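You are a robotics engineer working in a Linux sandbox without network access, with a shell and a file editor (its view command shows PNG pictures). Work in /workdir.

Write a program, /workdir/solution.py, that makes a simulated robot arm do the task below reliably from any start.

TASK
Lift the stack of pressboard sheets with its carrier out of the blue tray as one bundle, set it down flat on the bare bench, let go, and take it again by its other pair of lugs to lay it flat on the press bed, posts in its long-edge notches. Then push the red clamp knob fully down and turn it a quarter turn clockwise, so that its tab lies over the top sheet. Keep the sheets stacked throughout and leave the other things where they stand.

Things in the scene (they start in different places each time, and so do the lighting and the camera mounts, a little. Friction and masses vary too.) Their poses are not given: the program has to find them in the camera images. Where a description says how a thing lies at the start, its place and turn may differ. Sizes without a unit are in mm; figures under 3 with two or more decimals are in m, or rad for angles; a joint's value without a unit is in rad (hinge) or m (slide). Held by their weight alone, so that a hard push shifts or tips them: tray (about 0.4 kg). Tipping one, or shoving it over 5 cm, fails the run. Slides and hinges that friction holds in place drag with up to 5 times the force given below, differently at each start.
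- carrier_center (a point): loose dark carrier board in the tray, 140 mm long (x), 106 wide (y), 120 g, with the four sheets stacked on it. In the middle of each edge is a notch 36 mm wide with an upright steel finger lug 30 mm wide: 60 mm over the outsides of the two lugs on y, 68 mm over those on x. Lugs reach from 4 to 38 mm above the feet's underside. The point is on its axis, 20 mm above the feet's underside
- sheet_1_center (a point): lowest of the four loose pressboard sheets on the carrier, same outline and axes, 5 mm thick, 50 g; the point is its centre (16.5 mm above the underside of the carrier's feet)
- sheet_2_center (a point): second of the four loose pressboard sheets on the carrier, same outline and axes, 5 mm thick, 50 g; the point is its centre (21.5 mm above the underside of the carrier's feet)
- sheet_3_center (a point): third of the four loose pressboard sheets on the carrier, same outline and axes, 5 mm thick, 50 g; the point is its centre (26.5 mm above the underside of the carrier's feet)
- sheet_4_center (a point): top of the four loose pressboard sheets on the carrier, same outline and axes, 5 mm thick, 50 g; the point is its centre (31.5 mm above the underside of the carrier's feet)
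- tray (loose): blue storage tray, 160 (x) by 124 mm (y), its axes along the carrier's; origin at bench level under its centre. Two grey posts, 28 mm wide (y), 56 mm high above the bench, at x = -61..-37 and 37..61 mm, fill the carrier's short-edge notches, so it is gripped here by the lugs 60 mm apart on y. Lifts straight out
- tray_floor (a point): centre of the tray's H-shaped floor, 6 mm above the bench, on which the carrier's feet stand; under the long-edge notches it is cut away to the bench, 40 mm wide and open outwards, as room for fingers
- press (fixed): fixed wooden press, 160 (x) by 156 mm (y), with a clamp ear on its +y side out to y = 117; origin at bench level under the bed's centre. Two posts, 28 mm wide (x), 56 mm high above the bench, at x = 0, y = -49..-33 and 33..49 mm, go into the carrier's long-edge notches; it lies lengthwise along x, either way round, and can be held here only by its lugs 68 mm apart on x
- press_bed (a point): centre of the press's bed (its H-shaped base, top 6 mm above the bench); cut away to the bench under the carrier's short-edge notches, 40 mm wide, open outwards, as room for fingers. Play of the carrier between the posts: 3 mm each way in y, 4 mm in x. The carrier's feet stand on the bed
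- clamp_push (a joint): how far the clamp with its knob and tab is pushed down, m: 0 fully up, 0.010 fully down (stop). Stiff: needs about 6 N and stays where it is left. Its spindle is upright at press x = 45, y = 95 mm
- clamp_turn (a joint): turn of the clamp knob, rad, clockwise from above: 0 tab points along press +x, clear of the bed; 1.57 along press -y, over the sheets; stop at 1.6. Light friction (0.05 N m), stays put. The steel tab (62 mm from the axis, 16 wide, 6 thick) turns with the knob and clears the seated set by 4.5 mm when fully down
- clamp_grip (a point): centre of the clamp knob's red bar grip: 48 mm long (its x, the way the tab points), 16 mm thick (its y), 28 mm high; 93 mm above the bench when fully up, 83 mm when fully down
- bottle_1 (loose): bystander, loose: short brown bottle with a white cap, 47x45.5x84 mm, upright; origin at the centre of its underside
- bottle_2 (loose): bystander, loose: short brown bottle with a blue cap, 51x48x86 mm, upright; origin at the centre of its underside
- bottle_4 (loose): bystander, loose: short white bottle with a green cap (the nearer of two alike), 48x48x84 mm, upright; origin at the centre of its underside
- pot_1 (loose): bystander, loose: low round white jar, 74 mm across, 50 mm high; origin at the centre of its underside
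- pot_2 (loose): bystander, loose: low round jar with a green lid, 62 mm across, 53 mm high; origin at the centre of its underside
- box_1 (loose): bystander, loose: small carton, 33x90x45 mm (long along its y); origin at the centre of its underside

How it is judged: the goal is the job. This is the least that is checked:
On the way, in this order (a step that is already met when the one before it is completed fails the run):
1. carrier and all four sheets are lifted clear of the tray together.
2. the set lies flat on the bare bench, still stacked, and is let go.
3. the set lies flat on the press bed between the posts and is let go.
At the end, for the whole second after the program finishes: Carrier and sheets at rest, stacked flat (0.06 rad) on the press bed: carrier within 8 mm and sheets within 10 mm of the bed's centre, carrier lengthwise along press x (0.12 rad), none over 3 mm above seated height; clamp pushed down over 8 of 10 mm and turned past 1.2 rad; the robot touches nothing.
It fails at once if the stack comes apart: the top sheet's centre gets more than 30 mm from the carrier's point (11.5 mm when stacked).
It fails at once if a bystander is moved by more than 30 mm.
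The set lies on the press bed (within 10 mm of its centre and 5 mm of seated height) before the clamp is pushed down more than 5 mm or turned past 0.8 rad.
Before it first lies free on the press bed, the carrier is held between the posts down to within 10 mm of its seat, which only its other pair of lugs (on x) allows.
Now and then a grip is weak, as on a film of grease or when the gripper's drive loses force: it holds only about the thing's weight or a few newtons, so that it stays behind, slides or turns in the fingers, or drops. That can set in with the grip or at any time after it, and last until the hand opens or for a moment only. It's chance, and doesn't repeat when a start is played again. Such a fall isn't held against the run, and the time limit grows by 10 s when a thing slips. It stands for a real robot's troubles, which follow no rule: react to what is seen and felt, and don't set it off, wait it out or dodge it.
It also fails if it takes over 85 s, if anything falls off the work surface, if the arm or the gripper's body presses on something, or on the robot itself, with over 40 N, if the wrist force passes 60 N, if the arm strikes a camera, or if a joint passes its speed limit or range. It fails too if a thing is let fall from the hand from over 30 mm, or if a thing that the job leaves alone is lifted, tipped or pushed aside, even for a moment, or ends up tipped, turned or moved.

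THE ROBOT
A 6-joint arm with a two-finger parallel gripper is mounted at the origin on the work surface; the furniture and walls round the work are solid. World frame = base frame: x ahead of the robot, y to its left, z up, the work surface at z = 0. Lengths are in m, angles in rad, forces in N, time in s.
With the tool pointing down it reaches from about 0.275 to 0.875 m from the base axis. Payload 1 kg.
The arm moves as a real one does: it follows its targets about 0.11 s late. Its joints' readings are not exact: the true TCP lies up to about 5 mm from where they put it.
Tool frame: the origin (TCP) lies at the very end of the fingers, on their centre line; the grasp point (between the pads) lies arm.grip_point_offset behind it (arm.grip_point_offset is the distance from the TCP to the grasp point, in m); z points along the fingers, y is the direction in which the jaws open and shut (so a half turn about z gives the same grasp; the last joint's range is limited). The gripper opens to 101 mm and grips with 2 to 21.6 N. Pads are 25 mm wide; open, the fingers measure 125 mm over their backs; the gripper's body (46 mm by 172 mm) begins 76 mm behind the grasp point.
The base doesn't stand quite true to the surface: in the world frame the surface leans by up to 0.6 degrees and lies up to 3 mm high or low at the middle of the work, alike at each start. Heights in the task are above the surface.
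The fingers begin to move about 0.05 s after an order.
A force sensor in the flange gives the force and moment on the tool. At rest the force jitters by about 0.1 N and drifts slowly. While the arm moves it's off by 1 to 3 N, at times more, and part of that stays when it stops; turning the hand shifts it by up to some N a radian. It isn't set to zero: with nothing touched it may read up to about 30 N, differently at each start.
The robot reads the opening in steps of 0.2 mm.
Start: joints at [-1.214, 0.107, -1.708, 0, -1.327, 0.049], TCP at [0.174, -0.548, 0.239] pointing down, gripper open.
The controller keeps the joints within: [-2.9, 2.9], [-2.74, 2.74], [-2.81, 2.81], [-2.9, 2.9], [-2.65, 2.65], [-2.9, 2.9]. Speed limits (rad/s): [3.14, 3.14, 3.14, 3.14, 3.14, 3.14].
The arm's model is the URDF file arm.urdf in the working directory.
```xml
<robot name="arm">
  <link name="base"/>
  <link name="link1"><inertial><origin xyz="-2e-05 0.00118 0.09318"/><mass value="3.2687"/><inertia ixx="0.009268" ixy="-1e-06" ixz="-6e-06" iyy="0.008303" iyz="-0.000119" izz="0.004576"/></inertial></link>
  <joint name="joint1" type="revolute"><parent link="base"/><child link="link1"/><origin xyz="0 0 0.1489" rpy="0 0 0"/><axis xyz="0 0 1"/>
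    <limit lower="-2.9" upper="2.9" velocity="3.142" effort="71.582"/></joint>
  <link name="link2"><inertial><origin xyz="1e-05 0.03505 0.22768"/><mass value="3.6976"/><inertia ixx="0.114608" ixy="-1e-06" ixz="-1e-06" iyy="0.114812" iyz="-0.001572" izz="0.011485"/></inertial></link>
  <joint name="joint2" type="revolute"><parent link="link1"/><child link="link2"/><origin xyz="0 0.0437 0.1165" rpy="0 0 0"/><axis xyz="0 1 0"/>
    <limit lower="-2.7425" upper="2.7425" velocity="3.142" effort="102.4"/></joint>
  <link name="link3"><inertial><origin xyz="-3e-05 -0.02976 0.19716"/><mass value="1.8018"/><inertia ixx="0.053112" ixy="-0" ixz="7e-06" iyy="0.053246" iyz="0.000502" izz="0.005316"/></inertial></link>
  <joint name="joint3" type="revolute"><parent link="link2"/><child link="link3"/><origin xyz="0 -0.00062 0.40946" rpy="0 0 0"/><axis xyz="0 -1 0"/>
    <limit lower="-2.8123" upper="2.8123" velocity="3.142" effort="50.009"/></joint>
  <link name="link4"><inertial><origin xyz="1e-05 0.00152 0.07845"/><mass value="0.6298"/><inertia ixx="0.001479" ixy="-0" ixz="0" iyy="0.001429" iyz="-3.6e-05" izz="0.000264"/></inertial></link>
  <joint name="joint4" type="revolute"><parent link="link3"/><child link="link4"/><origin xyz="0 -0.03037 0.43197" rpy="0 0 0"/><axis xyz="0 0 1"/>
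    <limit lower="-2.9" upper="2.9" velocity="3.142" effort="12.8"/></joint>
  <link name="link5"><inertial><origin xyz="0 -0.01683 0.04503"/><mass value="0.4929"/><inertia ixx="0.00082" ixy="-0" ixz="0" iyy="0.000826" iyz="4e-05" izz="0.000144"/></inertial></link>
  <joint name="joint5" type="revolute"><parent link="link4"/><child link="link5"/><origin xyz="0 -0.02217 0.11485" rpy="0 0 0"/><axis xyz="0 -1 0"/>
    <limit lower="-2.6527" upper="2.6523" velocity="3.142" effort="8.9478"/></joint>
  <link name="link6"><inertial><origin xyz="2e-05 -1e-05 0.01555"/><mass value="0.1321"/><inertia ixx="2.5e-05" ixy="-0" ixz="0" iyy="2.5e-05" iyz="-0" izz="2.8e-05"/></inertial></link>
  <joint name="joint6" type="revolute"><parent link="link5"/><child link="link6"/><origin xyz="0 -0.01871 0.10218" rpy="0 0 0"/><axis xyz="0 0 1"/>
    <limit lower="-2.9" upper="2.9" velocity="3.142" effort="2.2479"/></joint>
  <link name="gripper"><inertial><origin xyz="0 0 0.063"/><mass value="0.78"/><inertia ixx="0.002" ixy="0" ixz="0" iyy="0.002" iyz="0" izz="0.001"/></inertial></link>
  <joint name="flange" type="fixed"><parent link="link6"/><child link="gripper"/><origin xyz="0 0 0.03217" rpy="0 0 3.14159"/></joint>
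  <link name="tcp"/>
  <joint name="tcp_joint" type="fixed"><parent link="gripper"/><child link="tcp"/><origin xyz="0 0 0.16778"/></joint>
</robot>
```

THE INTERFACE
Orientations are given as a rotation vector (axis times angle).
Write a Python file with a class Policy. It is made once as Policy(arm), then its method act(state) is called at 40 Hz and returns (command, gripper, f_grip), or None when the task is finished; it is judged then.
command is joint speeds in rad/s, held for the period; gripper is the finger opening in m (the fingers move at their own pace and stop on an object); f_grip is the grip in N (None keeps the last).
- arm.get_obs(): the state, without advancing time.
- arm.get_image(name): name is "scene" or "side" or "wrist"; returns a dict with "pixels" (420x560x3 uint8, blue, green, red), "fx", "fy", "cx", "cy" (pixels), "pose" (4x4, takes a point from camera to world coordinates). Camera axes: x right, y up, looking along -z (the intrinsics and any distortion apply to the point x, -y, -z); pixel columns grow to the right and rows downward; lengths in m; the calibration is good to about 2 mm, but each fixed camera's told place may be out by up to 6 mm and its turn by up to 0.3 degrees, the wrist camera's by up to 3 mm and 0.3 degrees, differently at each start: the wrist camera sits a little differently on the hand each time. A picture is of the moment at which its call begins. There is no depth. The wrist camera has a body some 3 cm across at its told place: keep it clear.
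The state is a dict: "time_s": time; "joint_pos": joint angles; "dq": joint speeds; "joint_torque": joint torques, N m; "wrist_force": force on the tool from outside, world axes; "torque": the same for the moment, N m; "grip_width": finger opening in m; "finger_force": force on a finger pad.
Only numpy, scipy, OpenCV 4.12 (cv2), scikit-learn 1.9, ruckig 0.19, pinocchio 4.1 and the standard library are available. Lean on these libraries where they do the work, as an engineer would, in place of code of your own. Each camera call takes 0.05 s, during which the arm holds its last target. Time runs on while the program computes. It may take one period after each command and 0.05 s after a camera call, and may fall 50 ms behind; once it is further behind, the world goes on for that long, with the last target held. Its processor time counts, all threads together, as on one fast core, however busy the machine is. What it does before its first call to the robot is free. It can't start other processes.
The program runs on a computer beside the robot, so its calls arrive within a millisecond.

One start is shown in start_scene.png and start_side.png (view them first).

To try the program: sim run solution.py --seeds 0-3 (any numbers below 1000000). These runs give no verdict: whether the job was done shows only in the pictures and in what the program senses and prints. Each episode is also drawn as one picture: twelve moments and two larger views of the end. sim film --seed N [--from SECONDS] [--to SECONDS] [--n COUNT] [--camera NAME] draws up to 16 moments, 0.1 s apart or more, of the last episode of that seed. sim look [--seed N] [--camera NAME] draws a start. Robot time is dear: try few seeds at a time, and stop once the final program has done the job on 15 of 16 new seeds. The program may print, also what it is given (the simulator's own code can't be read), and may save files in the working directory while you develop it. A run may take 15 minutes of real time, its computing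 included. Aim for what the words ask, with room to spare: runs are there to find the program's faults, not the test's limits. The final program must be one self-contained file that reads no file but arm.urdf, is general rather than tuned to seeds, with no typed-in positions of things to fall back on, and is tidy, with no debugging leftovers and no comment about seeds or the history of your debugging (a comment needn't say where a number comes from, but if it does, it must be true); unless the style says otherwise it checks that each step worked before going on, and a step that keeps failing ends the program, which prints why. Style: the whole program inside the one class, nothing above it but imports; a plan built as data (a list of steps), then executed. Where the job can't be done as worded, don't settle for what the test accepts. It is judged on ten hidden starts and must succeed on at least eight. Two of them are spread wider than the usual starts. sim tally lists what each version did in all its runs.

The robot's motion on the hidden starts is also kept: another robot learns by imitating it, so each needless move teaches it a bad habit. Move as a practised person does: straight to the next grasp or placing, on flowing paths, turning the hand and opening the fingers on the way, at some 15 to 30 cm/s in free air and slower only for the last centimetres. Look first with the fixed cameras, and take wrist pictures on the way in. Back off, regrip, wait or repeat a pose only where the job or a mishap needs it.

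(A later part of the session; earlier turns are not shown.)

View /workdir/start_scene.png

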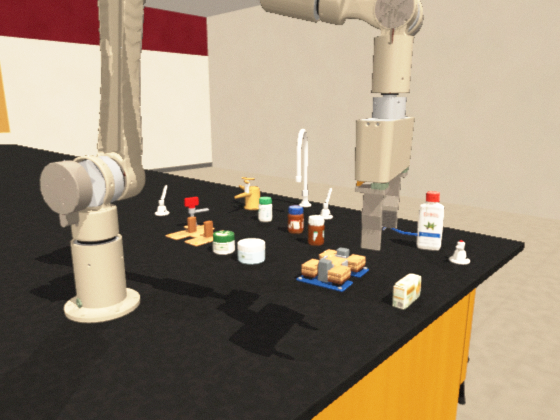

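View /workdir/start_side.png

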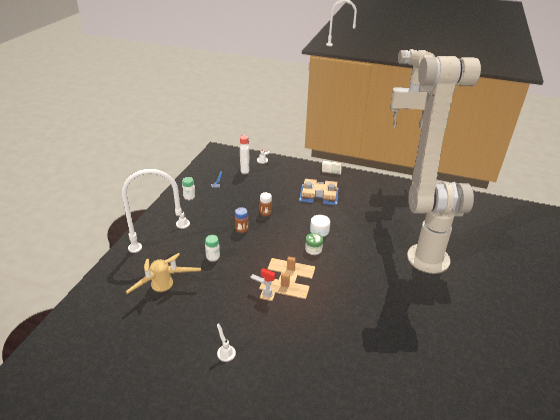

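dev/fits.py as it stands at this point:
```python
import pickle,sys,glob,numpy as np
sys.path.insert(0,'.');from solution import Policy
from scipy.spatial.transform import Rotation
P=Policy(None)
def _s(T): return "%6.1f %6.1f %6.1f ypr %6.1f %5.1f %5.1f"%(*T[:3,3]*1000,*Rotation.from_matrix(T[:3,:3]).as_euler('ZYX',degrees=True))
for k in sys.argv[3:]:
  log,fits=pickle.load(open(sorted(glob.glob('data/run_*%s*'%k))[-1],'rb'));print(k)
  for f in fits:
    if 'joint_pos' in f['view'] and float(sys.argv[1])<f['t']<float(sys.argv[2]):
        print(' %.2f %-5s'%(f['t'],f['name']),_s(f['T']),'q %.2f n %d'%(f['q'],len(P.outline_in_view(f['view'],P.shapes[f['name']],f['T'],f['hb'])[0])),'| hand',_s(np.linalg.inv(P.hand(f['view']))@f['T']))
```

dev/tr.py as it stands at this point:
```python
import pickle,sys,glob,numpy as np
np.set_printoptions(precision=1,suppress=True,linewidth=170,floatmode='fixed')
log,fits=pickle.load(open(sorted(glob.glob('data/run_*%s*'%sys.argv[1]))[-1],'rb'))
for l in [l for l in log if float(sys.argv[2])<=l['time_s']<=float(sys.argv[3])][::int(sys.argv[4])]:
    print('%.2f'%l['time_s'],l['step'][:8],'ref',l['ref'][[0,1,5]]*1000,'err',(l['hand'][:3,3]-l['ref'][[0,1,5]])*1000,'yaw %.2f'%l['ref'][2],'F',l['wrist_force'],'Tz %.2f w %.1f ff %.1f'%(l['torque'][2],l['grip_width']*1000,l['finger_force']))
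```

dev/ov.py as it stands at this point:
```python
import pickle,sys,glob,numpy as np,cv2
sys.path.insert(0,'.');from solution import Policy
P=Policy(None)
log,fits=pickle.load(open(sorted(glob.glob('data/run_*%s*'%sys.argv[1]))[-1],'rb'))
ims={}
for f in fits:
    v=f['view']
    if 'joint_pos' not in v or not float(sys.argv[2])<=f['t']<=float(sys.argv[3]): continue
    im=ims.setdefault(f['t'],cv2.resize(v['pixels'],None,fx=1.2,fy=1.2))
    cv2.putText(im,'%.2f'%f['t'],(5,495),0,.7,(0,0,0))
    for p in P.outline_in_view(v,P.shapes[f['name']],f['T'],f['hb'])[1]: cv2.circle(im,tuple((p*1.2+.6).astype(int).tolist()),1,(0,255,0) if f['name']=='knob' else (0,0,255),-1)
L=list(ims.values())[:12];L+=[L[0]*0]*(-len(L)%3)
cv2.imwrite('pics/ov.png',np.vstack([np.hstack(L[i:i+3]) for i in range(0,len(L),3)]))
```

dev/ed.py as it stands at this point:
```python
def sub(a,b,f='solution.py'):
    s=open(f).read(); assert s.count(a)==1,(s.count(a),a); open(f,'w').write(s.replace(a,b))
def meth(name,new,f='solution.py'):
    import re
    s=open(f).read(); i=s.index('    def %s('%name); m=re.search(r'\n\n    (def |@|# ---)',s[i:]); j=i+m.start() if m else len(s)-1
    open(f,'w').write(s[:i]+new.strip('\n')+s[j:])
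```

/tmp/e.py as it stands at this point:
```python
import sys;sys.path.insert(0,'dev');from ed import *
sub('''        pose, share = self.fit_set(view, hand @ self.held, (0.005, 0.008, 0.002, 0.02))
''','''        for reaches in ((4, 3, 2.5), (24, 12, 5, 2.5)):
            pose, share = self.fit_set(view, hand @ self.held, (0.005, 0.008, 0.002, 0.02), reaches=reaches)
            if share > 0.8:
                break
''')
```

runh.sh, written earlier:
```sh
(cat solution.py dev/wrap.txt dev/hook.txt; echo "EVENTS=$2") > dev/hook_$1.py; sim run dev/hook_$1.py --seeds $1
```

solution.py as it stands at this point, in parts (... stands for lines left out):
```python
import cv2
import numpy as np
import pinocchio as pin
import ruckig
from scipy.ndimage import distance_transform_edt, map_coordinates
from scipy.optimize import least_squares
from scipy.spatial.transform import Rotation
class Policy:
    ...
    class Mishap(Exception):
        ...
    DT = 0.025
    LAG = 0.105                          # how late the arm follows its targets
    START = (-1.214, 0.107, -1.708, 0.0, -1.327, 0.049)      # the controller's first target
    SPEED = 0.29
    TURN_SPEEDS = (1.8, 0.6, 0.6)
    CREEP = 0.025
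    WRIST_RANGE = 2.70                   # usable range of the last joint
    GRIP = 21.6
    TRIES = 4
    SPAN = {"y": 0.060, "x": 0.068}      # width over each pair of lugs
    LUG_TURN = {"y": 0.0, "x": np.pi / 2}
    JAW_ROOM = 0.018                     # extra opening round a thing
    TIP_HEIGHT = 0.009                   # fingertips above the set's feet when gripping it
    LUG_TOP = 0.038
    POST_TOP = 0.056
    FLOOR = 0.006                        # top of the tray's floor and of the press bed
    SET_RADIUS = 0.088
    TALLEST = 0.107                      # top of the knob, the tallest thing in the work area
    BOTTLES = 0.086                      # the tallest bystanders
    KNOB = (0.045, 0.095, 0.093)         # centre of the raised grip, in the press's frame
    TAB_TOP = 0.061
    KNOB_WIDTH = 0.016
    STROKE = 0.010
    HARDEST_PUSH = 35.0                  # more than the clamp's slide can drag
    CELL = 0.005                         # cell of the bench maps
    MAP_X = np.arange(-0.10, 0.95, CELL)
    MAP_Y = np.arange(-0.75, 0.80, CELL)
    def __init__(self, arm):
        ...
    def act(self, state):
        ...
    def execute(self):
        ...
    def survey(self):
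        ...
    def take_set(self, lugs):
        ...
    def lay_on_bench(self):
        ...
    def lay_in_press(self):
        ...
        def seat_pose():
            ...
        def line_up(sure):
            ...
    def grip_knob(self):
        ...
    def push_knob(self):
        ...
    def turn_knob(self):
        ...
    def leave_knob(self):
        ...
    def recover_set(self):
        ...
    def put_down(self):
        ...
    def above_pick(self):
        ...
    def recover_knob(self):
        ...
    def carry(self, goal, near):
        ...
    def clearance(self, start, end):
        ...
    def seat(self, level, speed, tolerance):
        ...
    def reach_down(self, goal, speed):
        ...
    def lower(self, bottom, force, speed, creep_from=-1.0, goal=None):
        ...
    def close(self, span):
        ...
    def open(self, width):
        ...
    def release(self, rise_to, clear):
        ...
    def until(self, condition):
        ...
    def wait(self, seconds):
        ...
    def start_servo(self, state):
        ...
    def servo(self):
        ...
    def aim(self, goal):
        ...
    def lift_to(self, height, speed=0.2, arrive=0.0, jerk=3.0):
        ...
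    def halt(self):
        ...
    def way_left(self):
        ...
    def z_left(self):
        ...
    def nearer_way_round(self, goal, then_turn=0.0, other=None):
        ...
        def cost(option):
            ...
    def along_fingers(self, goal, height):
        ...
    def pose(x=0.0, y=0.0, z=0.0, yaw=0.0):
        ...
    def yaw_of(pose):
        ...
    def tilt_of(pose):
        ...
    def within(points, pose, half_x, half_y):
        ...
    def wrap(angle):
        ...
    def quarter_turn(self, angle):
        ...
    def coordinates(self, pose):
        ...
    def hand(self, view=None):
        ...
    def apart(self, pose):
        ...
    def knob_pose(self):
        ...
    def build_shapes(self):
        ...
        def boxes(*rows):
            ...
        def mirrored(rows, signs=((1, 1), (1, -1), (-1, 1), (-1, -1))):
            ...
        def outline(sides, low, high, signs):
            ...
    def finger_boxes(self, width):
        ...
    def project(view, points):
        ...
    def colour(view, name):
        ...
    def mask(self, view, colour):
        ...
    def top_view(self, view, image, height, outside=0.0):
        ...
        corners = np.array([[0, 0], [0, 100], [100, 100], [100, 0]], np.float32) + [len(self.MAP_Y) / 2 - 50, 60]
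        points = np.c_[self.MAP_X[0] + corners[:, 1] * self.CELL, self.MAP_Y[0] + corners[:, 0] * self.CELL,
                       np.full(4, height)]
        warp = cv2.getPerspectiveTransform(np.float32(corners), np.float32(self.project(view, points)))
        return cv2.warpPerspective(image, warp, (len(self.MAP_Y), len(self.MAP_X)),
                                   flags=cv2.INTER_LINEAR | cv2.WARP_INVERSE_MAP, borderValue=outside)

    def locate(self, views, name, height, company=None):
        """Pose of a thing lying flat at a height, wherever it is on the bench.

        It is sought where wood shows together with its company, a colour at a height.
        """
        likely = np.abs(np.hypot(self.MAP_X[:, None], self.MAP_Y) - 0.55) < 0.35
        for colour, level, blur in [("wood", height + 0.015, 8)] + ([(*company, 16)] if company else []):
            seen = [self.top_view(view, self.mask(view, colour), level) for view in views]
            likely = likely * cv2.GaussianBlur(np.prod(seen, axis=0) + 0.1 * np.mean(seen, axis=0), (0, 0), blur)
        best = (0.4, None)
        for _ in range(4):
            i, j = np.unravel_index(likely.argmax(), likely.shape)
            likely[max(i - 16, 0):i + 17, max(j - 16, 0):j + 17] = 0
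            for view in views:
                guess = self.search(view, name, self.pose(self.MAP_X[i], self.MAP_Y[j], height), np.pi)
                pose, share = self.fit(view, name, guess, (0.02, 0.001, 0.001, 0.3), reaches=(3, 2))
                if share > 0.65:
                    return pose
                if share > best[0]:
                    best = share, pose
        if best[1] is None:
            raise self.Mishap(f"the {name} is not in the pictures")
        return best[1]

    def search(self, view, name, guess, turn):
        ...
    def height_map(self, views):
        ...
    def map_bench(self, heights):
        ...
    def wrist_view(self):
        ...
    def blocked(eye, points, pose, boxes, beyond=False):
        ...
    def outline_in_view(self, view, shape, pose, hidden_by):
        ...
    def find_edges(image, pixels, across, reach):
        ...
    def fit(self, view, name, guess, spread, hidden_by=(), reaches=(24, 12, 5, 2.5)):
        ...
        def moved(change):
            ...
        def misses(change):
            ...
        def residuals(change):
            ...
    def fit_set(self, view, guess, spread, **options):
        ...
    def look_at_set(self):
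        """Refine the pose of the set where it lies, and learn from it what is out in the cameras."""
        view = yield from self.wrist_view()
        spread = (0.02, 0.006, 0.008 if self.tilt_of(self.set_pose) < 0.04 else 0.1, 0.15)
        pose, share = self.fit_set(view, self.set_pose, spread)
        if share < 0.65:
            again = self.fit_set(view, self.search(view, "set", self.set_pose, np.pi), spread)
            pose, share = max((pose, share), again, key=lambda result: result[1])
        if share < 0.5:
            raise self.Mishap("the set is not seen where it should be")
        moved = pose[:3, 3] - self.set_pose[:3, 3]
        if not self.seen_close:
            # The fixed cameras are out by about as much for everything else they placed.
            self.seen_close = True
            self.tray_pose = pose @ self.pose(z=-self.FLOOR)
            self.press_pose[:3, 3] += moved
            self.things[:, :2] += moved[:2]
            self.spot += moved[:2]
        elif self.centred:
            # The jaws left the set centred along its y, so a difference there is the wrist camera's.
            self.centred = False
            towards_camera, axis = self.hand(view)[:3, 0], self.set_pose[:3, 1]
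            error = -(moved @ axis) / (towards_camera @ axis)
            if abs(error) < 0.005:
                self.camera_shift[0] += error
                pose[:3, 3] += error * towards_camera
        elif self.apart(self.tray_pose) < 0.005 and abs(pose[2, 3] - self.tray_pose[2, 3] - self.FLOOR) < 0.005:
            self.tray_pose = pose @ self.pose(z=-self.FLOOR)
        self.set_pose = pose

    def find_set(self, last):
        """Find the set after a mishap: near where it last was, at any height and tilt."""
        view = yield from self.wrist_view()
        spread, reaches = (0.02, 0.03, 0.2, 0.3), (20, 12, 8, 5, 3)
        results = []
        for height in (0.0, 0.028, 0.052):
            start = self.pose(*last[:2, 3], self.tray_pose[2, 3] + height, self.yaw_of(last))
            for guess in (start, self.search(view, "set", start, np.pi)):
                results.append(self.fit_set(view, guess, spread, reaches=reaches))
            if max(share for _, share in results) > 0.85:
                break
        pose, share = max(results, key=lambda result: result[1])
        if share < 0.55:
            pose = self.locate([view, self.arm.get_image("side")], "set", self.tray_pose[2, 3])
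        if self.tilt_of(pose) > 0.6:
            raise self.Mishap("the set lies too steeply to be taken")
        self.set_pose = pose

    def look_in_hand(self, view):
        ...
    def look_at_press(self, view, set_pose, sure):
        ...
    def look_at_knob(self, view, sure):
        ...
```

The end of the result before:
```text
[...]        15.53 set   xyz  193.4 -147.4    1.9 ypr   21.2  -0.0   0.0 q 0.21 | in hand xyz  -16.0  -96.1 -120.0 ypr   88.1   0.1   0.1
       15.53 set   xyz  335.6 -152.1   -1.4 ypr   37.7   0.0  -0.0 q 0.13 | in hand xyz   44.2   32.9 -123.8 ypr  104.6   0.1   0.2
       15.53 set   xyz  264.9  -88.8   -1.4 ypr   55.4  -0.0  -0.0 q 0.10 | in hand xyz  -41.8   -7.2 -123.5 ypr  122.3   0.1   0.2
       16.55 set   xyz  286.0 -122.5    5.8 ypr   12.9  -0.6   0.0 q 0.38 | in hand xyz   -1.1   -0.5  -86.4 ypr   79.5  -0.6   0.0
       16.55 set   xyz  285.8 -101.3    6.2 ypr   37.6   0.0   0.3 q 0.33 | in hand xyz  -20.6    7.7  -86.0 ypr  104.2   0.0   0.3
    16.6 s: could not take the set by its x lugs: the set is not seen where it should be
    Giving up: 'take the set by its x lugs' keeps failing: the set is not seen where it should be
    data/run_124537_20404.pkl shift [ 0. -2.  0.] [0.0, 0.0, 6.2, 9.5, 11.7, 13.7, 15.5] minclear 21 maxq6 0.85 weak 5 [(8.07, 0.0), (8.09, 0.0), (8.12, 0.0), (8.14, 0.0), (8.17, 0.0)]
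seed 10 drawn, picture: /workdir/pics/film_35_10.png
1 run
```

```bash
cd /workdir; python dev/fits.py 5 12 20414; python dev/tr.py 20414 5.6 6.3 2;python dev/tr.py 20414 7.8 10 6;  python dev/ov.py 20414 5 12; cp pics/ov.png pics/ov1.png; python dev/ov.py 20404 9 12
```

View /workdir/pics/ov1.png

View /workdir/pics/ov.png

```text
20414
 5.62 set    485.6 -157.7   67.2 ypr  -16.8  -0.2   0.1 q 1.00 n 66 | hand   -0.1   -0.0  -10.2 ypr   -0.1  -0.0   0.0
 7.17 set    498.9 -128.3    4.9 ypr  -16.5  -5.2  -1.4 q 0.87 n 136 | hand    1.3   -1.9 -118.4 ypr    0.7  -5.0  -1.4
 7.17 set    498.9 -128.3    4.9 ypr  -16.5  -5.2  -1.4 q 0.87 n 136 | hand    1.3   -1.9 -118.4 ypr    0.7  -5.0  -1.4
 7.78 set    500.2 -127.9    5.7 ypr  -16.5  -5.6  -0.2 q 0.96 n 123 | hand   -1.9   -1.3  -95.8 ypr    0.1  -0.8  -0.2
 11.01 set    499.7 -127.6    5.7 ypr  -16.5  -5.2   0.5 q 0.89 n 137 | hand   -7.8   -1.9 -115.1 ypr   -0.1  -1.0   0.4
 11.01 set    499.7 -127.6    5.7 ypr  -16.5  -5.2   0.5 q 0.89 n 137 | hand   -7.8   -1.9 -115.1 ypr   -0.1  -1.0   0.4
 11.62 set    500.0 -127.8    5.4 ypr  -16.4  -5.4   0.4 q 0.87 n 124 | hand   -3.2   -0.3  -97.9 ypr    0.1  -1.0   0.3
5.62 set it d ref [ 491.0 -130.8   51.4] err [ -2.2 -12.9  17.1] yaw -0.30 F [ -0.1 -10.4  -5.8] Tz 0.19 w 59.9 ff 21.6
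5.67 set it d ref [ 492.6 -128.3   46.2] err [-2.9 -8.0 16.1] yaw -0.30 F [-0.6 -8.7 -6.1] Tz 0.14 w 59.9 ff 21.6
5.72 set it d ref [ 493.7 -127.1   41.0] err [-3.9 -5.9 15.7] yaw -0.30 F [-2.9 -9.4 -3.4] Tz 0.19 w 59.9 ff 21.6
5.77 set it d ref [ 494.2 -126.7   35.7] err [-1.4 -3.0 15.0] yaw -0.30 F [-1.2 -9.5 -2.2] Tz 0.22 w 60.8 ff 0.0
5.82 set it d ref [ 494.3 -126.6   30.3] err [ 1.2 -1.2 16.1] yaw -0.30 F [-0.9 -9.7  0.4] Tz 0.17 w 62.2 ff 0.0
5.87 set it d ref [ 494.3 -126.6   25.3] err [ 2.9 -1.1 16.9] yaw -0.30 F [-1.8 -9.9  0.0] Tz 0.19 w 62.6 ff 0.0
5.92 set it d ref [ 494.3 -126.6   36.7] err [ 3.8 -1.2  0.0] yaw -0.30 F [ -3.3 -11.6  29.9] Tz 0.19 w 62.8 ff 20.5
5.97 set it d ref [ 494.2 -126.6   36.5] err [ 4.3 -0.8  0.3] yaw -0.30 F [-6.2 -7.8 18.6] Tz 0.31 w 61.9 ff 9.9
6.02 set it d ref [ 494.2 -126.6   35.7] err [4.8 1.4 1.1] yaw -0.30 F [-2.2 -4.3  5.6] Tz 0.25 w 57.3 ff 4.5
6.07 set it d ref [ 494.2 -126.6   37.1] err [4.6 1.5 0.8] yaw -0.30 F [ 0.3 -9.1 -0.9] Tz 0.16 w 50.8 ff 1.2
6.12 set it d ref [ 494.2 -126.6   37.1] err [ 3.6 -0.5  0.9] yaw -0.30 F [-0.2 -9.8 -2.7] Tz 0.19 w 50.4 ff 0.5
6.17 set it d ref [ 494.2 -126.6   37.1] err [ 2.4 -1.8  0.9] yaw -0.30 F [ -0.6 -12.2  -1.6] Tz 0.21 w 55.1 ff 0.0
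6.22 set it d ref [ 494.2 -126.6   37.1] err [ 1.7 -1.0  1.0] yaw -0.30 F [ -1.3 -10.7  -1.2] Tz 0.19 w 61.5 ff 0.0
6.27 set it d ref [ 494.2 -126.6   37.3] err [ 1.0 -0.3  0.0] yaw -0.30 F [-0.9 -9.0 -2.8] Tz 0.14 w 68.4 ff 0.0
7.81 take the ref [ 494.2 -125.5   70.6] err [ 0.0  0.4 15.8] yaw -0.29 F [-1.0 -9.7 -3.2] Tz 0.14 w 77.9 ff 0.0
7.96 take the ref [ 495.2 -126.2   63.8] err [-0.2  0.7  5.8] yaw -0.29 F [ -1.3 -10.1  -3.0] Tz 0.13 w 77.9 ff 0.0
8.11 take the ref [ 495.2 -126.2   66.8] err [-0.5  0.5 -3.2] yaw -0.29 F [-1.5 -9.6 -2.4] Tz 0.15 w 77.9 ff 0.0
8.26 take the ref [ 494.9 -126.1   69.5] err [-0.2  0.2 -2.8] yaw -0.29 F [-1.7 -9.1 -2.6] Tz 0.14 w 77.9 ff 0.0
8.41 take the ref [ 495.0 -126.2   66.0] err [ 0.7 -0.1  3.6] yaw -0.29 F [-0.9 -9.9 -2.6] Tz 0.13 w 77.9 ff 0.0
8.56 take the ref [ 495.5 -126.3   61.5] err [ 0.7 -0.2  5.0] yaw -0.29 F [-0.8 -8.9 -2.4] Tz 0.11 w 77.9 ff 0.0
8.71 take the ref [ 495.9 -126.4   57.0] err [ 0.5 -0.2  4.5] yaw -0.29 F [ -0.7 -10.5  -2.0] Tz 0.13 w 77.9 ff 0.0
8.86 take the ref [ 496.3 -126.6   52.5] err [-0.3 -0.0  3.5] yaw -0.29 F [ -2.0 -10.4  -2.1] Tz 0.15 w 77.9 ff 0.0
9.01 take the ref [ 496.7 -126.7   48.0] err [-0.3  0.0  3.3] yaw -0.29 F [ -2.3 -10.3  -1.9] Tz 0.18 w 77.9 ff 0.0
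9.16 take the ref [ 497.1 -126.9   43.5] err [-0.4  0.1  3.2] yaw -0.29 F [-1.9 -9.5 -1.0] Tz 0.14 w 77.9 ff 0.0
9.31 take the ref [ 497.5 -127.0   39.0] err [-0.4  0.1  3.2] yaw -0.29 F [ -2.1 -10.1  -1.2] Tz 0.16 w 77.9 ff 0.0
9.46 take the ref [ 498.0 -127.1   34.5] err [-0.4  0.1  3.1] yaw -0.29 F [-2.1 -9.6 -2.0] Tz 0.15 w 77.9 ff 0.0
9.61 take the ref [ 498.4 -127.3   30.0] err [-0.4  0.2  3.1] yaw -0.29 F [-1.6 -9.9 -0.5] Tz 0.13 w 77.9 ff 0.0
9.76 take the ref [ 498.8 -127.4   25.5] err [-0.4  0.2  3.1] yaw -0.29 F [ -1.3 -10.1  -1.3] Tz 0.13 w 77.9 ff 0.0
9.91 take the ref [ 499.2 -127.5   26.5] err [-0.2  0.1  0.0] yaw -0.29 F [-5.6 -8.8  6.9] Tz 0.18 w 77.9 ff 4.5
```

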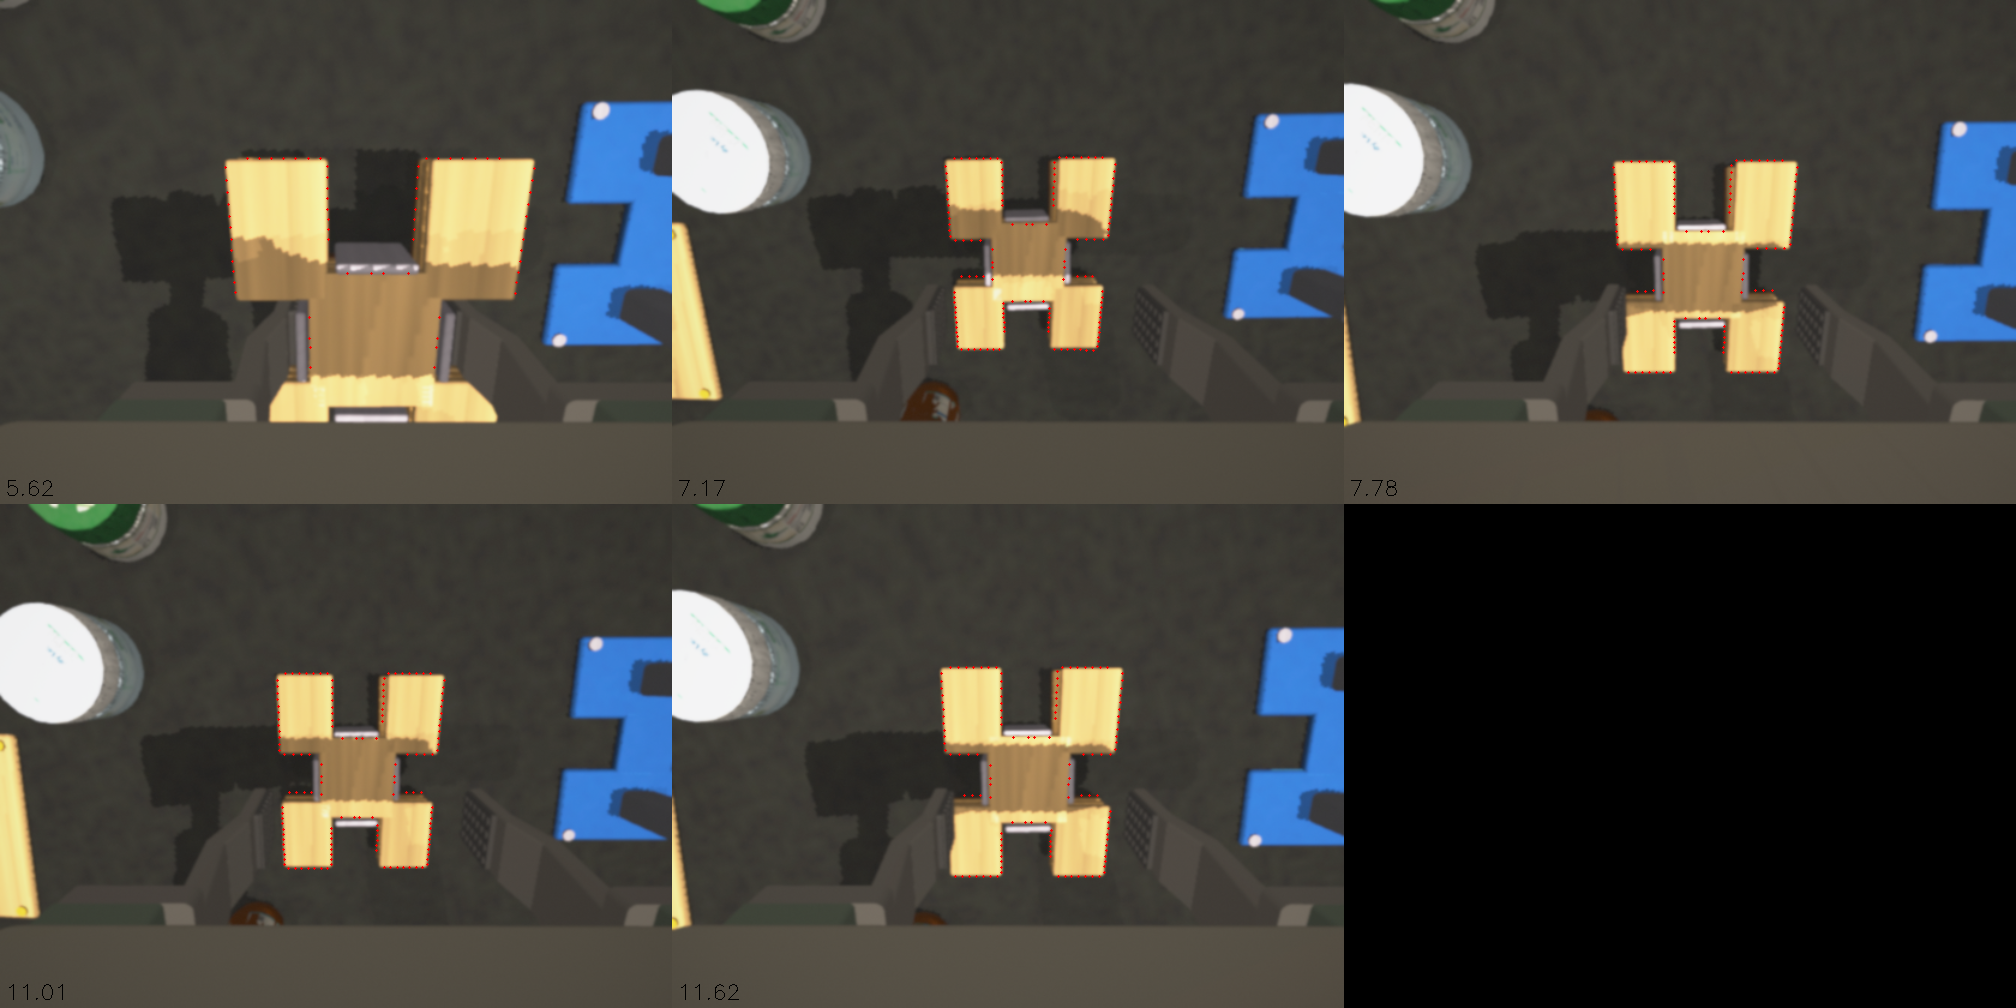

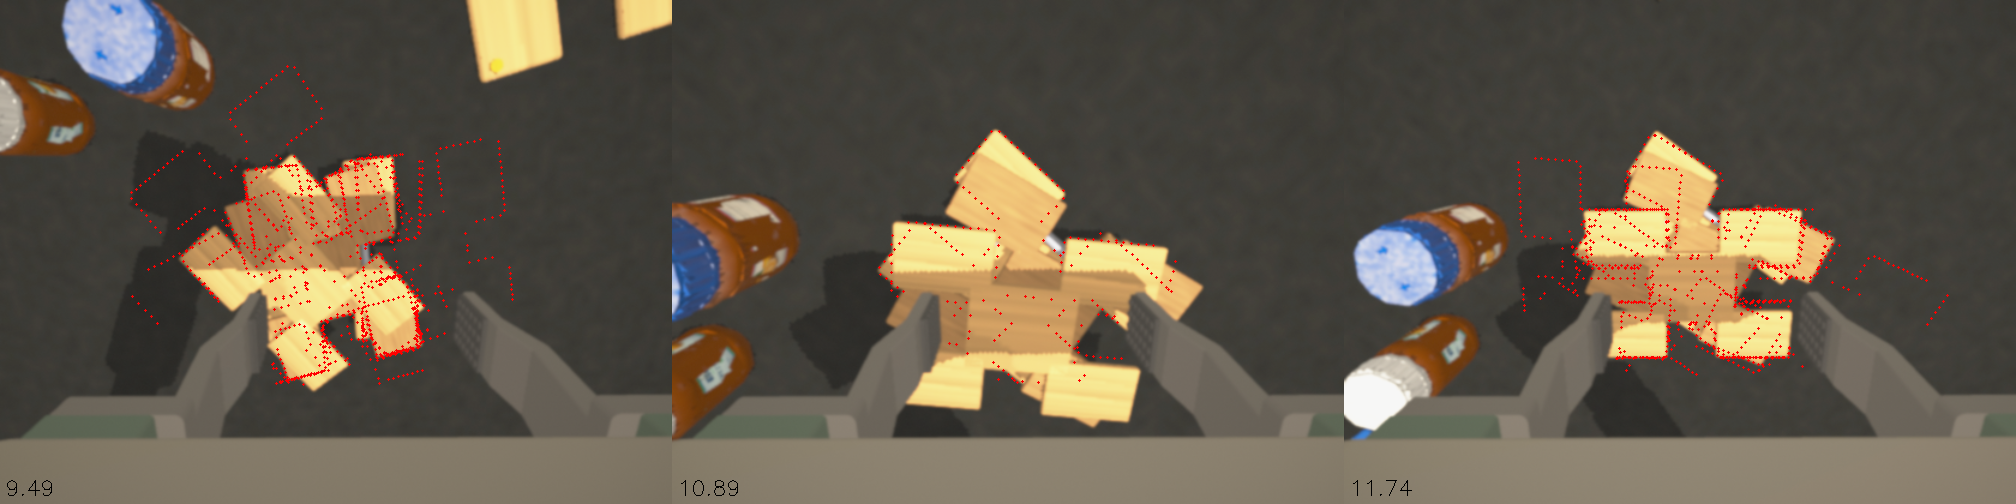

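```bash
cd /workdir; cat > /tmp/e.py <<'E'
import sys;sys.path.insert(0,'dev');from ed import *
sub('''            pose = self.locate([view, self.arm.get_image("side")], "set", self.tray_pose[2, 3])
        if self.tilt_of(pose) > 0.6:
            raise self.Mishap("the set lies too steeply to be taken")
''','''            pose = self.locate([view, self.arm.get_image("side")], "set", self.tray_pose[2, 3], least=0.6)
        if self.tilt_of(pose) > 0.6:
            raise self.Mishap("the set lies too steeply to be taken")
        if self.tilt_of(pose) < 0.12 and pose[2, 3] < self.tray_pose[2, 3] + 0.012:
            # This low the carrier lies flat, even if a sheet does not.
            flat = self.pose(*pose[:3, 3], self.yaw_of(pose))
            pose, _ = self.fit_set(view, flat, (0.005, 0.005, 0.001, 0.05), reaches=(8, 4, 3))
''')
sub('def locate(self, views, name, height, company=None):','def locate(self, views, name, height, company=None, least=0.4):')
sub('best = (0.4, None)','best = (least, None)')
sub('f"the {name} is not in the pictures"','f"the {name} is not to be seen in one piece"')
sub('(0.02, 0.006, 0.008 if self.tilt_of(self.set_pose) < 0.04 else 0.1, 0.15)','(0.02, 0.006, 0.004 if self.tilt_of(self.set_pose) < 0.04 else 0.1, 0.15)')
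E
python /tmp/e.py
bash dev/runh.sh 5 '[("set it down","s.way_left()<0.004 and s.z<0.045",.2),("lay it","s.z<0.035 and s.way_left()<.002 and np.linalg.norm(s.flat[:2]-s.press_pose[:2,3])<.01",.2),("push","True",1.0)]' &
bash dev/runh.sh 10 '[("take the set by its y","True",.9),("lay it","s.way_left()>0.1 and s.way_left()<0.27",.2),("turn","True",1.5)]' > /tmp/o2; wait; cat /tmp/o2
```

```text
seed 5: ran (26.16 s, 0.13 s of it while the program computed)
  peaks (forces smoothed over 0.04 s; joint_speed as a share of its limit): {'wrist_N': 42.12, 'joint_speed': 0.58}
  printed:
    5.78 INDUCED [ 0.49  -0.134  0.058]
    6.0 s: could not set it down on the bench: the set does not come to stand on the bench
    While putting the set down: the grip is lost
       11.78 press xyz  541.6  215.0   -2.8 ypr  -18.5  -0.0   0.0 q 0.00 | in hand xyz  -29.3   -5.1 -115.4 ypr   90.1   0.0  -0.1
    13.13 INDUCED [0.54  0.217 0.04 ]
    The set caught on a post; lining it up again.
       14.23 set   xyz  539.5  217.3   56.3 ypr  -18.9   0.4   0.2 q 0.00 | in hand xyz   -0.7   -0.1   -9.6 ypr   90.4   0.4   0.3
       14.23 set   xyz  538.3  216.4   44.8 ypr  -18.4   0.4   0.4 q 0.98 | in hand xyz    0.5   -0.9  -21.1 ypr   90.9   0.4   0.4
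       17.31 knob  xyz  616.5  294.5   91.4 ypr  -28.6  -0.7  -0.1 q 0.79 | in hand xyz    5.1   25.3  -31.4 ypr    6.7  -0.7  -0.1
    18.38 INDUCED [0.616 0.295 0.088]
    19.4 s: could not push the knob down: the fingers slide down the knob
       20.31 knob  xyz  616.6  295.0   82.8 ypr  -28.3  -0.7  -0.1 q 1.00 | in hand xyz   -1.0   -1.7  -38.7 ypr    0.3  -0.6  -0.2
       20.43 knob  xyz  616.5  295.0   82.5 ypr  -28.4  -0.9  -0.0 q 1.00 | in hand xyz   -0.5   -1.6  -41.9 ypr    0.2  -0.8  -0.1
       24.86 knob  xyz  613.0  293.8   81.7 ypr -108.3  -0.1   0.7 q 1.00 | in hand xyz    2.9   -2.6  -53.0 ypr    0.5  -0.2   0.6
    The set lies in the press and is clamped.
    data/run_138416_20691.pkl shift [0.  0.2 0. ] [0.0, 0.0, 4.4, 7.3, 10.2, 16.2, 18.4, 20.3, 21.5, 22.7, 23.9] minclear 18 maxq6 2.39 weak 56 [(5.86, 0.0), (5.88, 0.0), (5.91, 0.0), (5.93, 0.0), (5.96, 0.0), (5.98, 0.0)]
seed 5 drawn, picture: /workdir/pics/film_37_5.png
1 run
seed 10: ran (24.83 s, 0.88 s of it while the program computed)
  peaks (forces smoothed over 0.04 s; joint_speed as a share of its limit): {'wrist_N': 29.56, 'joint_speed': 0.57}
  printed:
    5.59 INDUCED [0.464 0.25  0.015]
       6.17 set   xyz  463.5  252.7    4.8 ypr  -14.9  -0.0  -0.0 q 0.97 | in hand xyz    0.6    2.1  -24.4 ypr   -0.1  -0.1   0.0
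    6.2 s: could not take the set by its y lugs: the set slides in the fingers
    16.09 INDUCED [ 0.248 -0.241  0.048]
    16.4 s: could not lay it in the press: the grip is lost
       17.99 set   xyz  310.2 -232.1   -1.4 ypr   -1.9 -26.3  39.6 q 0.15 | in hand xyz  -18.7   18.7 -129.4 ypr   85.6 -26.2  39.7
       17.99 set   xyz  249.9 -245.2   -5.3 ypr    1.8  -0.4  -1.5 q 0.57 | in hand xyz   -8.3  -42.1 -133.2 ypr   89.3  -0.3  -1.4
       17.99 set   xyz  295.2 -236.0   22.4 ypr    0.7  -3.4  51.1 q 0.14 | in hand xyz  -15.5    3.6 -105.6 ypr   88.2  -3.3  51.2
       17.99 set   xyz  253.8 -240.4   23.7 ypr   -0.3 -14.6  15.6 q 0.50 | in hand xyz  -12.8  -37.9 -104.3 ypr   87.2 -14.5  15.7
       17.99 set   xyz  289.3 -244.7   91.0 ypr    0.7  -7.2  18.9 q 0.23 | in hand xyz   -6.9   -2.6  -37.1 ypr   88.2  -7.1  19.0
       17.99 set   xyz  257.3 -244.9   24.8 ypr   -0.6 -20.2   7.1 q 0.49 | in hand xyz   -8.2  -34.6 -103.2 ypr   86.9 -20.1   7.2
       17.99 set   xyz  249.7 -244.5   -5.6 ypr    1.7  -0.0  -0.0 q 0.59 | in hand xyz   -8.9  -42.3 -133.6 ypr   89.2   0.1   0.1
       18.38 set   xyz  249.6 -244.6   -6.1 ypr    1.7  -0.1  -0.2 q 0.59 | in hand xyz   -7.2  -33.8 -133.2 ypr   89.2  -0.1  -0.2
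       18.38 set   xyz  249.6 -244.6   -6.1 ypr    1.7  -0.1  -0.2 q 0.59 | in hand xyz   -7.2  -33.8 -133.2 ypr   89.2  -0.1  -0.2
       19.25 set   xyz  249.1 -244.7   -4.7 ypr    1.2  -0.0  -0.5 q 0.46 | in hand xyz    0.4   -0.1  -88.7 ypr   89.5  -0.0  -0.5
       19.25 set   xyz  249.1 -244.7   -4.6 ypr    1.2   0.0  -0.5 q 0.46 | in hand xyz    0.4   -0.1  -88.6 ypr   89.5   0.0  -0.5
    19.2 s: could not take the set by its x lugs: the set is not seen where it should be
       19.65 set   xyz  248.6 -245.0   -5.5 ypr    1.5   1.4  -1.5 q 0.42 | in hand xyz    1.1   -0.1  -81.5 ypr   89.8   1.3  -1.6
       19.65 set   xyz  246.5 -236.7    5.5 ypr   13.5  -3.4  -0.7 q 0.59 | in hand xyz   -7.2   -2.0  -70.4 ypr  101.8  -3.5  -0.8
       19.65 set   xyz  248.6 -245.0   -5.5 ypr    1.5   1.4  -1.5 q 0.42 | in hand xyz    1.1   -0.1  -81.4 ypr   89.8   1.3  -1.6
       19.65 set   xyz  248.7 -245.0   -5.6 ypr    1.5   1.3  -1.5 q 0.41 | in hand xyz    1.1   -0.1  -81.5 ypr   89.8   1.3  -1.6
       19.65 set   xyz  250.7 -250.3   77.0 ypr    1.9  -6.5   5.6 q 0.26 | in hand xyz    6.3    1.7    1.1 ypr   90.3  -6.6   5.6
       19.65 set   xyz  250.1 -258.6   47.1 ypr  -76.0  -8.8  -5.7 q 0.27 | in hand xyz   14.7    0.8  -28.8 ypr   12.4  -8.9  -5.6
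       19.65 set   xyz  245.6 -236.6    5.3 ypr   14.5  -0.0  -0.0 q 0.47 | in hand xyz   -7.3   -3.0  -70.6 ypr  102.8  -0.1  -0.1
       20.15 set   xyz  245.7 -237.1    5.4 ypr   14.7  -0.5  -0.4 q 0.47 | in hand xyz   -6.9   -3.7  -72.5 ypr  100.2  -0.4  -0.2
       20.15 set   xyz  245.7 -237.1    5.4 ypr   14.7  -0.5  -0.4 q 0.47 | in hand xyz   -6.9   -3.7  -72.5 ypr  100.2  -0.4  -0.2
    20.1 s: could not take the set by its x lugs: the set is not seen where it should be
       20.55 set   xyz  245.6 -236.8    4.9 ypr   14.4  -0.9  -0.9 q 0.59 | in hand xyz    1.6    0.9  -70.5 ypr   91.5  -1.1  -1.1
       20.55 set   xyz  245.6 -236.8    4.9 ypr   14.4  -1.0  -0.9 q 0.59 | in hand xyz    1.6    0.8  -70.5 ypr   91.5  -1.1  -1.1
       20.55 set   xyz  245.6 -236.8    4.9 ypr   14.4  -0.9  -0.9 q 0.59 | in hand xyz    1.6    0.9  -70.5 ypr   91.5  -1.1  -1.1
       20.55 set   xyz  257.9 -244.6   20.8 ypr    1.3 -19.7   2.2 q 0.45 | in hand xyz   11.8   11.1  -54.6 ypr   78.5 -19.9   2.0
       20.55 set   xyz  246.8 -235.9   52.6 ypr   10.0 -36.1  12.9 q 0.35 | in hand xyz    0.8    2.2  -22.8 ypr   87.2 -36.2  12.7
       20.55 set   xyz  252.3 -251.2   47.3 ypr  -75.1  -5.4   0.3 q 0.25 | in hand xyz   16.9    4.1  -28.0 ypr    2.0  -5.6   0.4
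       20.55 set   xyz  245.1 -236.6    4.6 ypr   14.8  -0.0  -0.1 q 0.57 | in hand xyz    1.2    0.4  -70.8 ypr   91.9  -0.1  -0.3
       20.78 set   xyz  245.3 -236.8    4.8 ypr   14.7  -0.4  -0.6 q 0.58 | in hand xyz    0.5   -0.1  -75.7 ypr   92.6  -0.4  -0.6
       20.78 set   xyz  245.3 -236.8    4.8 ypr   14.7  -0.4  -0.6 q 0.58 | in hand xyz    0.5   -0.1  -75.7 ypr   92.6  -0.4  -0.6
    21.6 s: could not take the set by its x lugs: the fingers met something on the way down
       22.41 set   xyz  245.6 -236.8    4.9 ypr   14.4  -1.1  -0.9 q 0.59 | in hand xyz    0.2    0.2  -70.5 ypr   89.8  -1.0  -0.9
       22.41 set   xyz  245.6 -236.8    4.9 ypr   14.4  -1.1  -0.9 q 0.59 | in hand xyz    0.2    0.2  -70.5 ypr   89.8  -1.0  -0.9
       22.41 set   xyz  245.5 -236.8    4.8 ypr   14.6  -0.7  -0.9 q 0.59 | in hand xyz    0.2    0.1  -70.6 ypr   89.9  -0.7  -0.9
       22.41 set   xyz  248.1 -244.7   -2.4 ypr    1.6   1.7   1.2 q 0.47 | in hand xyz    8.4    0.6  -77.8 ypr   77.0   1.8   1.2
       22.41 set   xyz  248.8 -235.8   24.4 ypr   13.4 -21.1   1.7 q 0.33 | in hand xyz    0.1    3.5  -51.0 ypr   88.7 -21.1   1.8
       22.41 set   xyz  234.4 -256.9   55.7 ypr    4.8   9.7 -19.1 q 0.24 | in hand xyz   16.8  -15.6  -19.7 ypr   80.2   9.7 -19.0
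       22.41 set   xyz  245.0 -236.6    4.5 ypr   14.9  -0.0  -0.1 q 0.59 | in hand xyz   -0.2   -0.3  -70.9 ypr   90.3   0.0  -0.0
       22.64 set   xyz  245.2 -236.8    4.8 ypr   14.8  -0.3  -0.6 q 0.58 | in hand xyz    0.9    0.4  -75.2 ypr   90.2  -0.3  -0.7
       22.64 set   xyz  245.2 -236.8    4.8 ypr   14.8  -0.3  -0.6 q 0.58 | in hand xyz    0.9    0.4  -75.2 ypr   90.2  -0.3  -0.7
    23.5 s: could not take the set by its x lugs: the fingers met something on the way down
    Giving up: 'take the set by its x lugs' keeps failing: the fingers met something on the way down
    data/run_124537_20685.pkl shift [ 0.2 -1.8  0. ] [0.0, 0.0, 7.2, 9.3, 13.1, 15.9, 18.0, 19.6, 20.6, 22.4] minclear 21 maxq6 1.03 weak 38 [(5.67, 0.1), (5.69, 0.0), (5.72, 0.0), (5.74, 0.0), (5.77, 0.0), (5.79, 0.0)]
seed 10 drawn, picture: /workdir/pics/film_36_10.png
1 run
```

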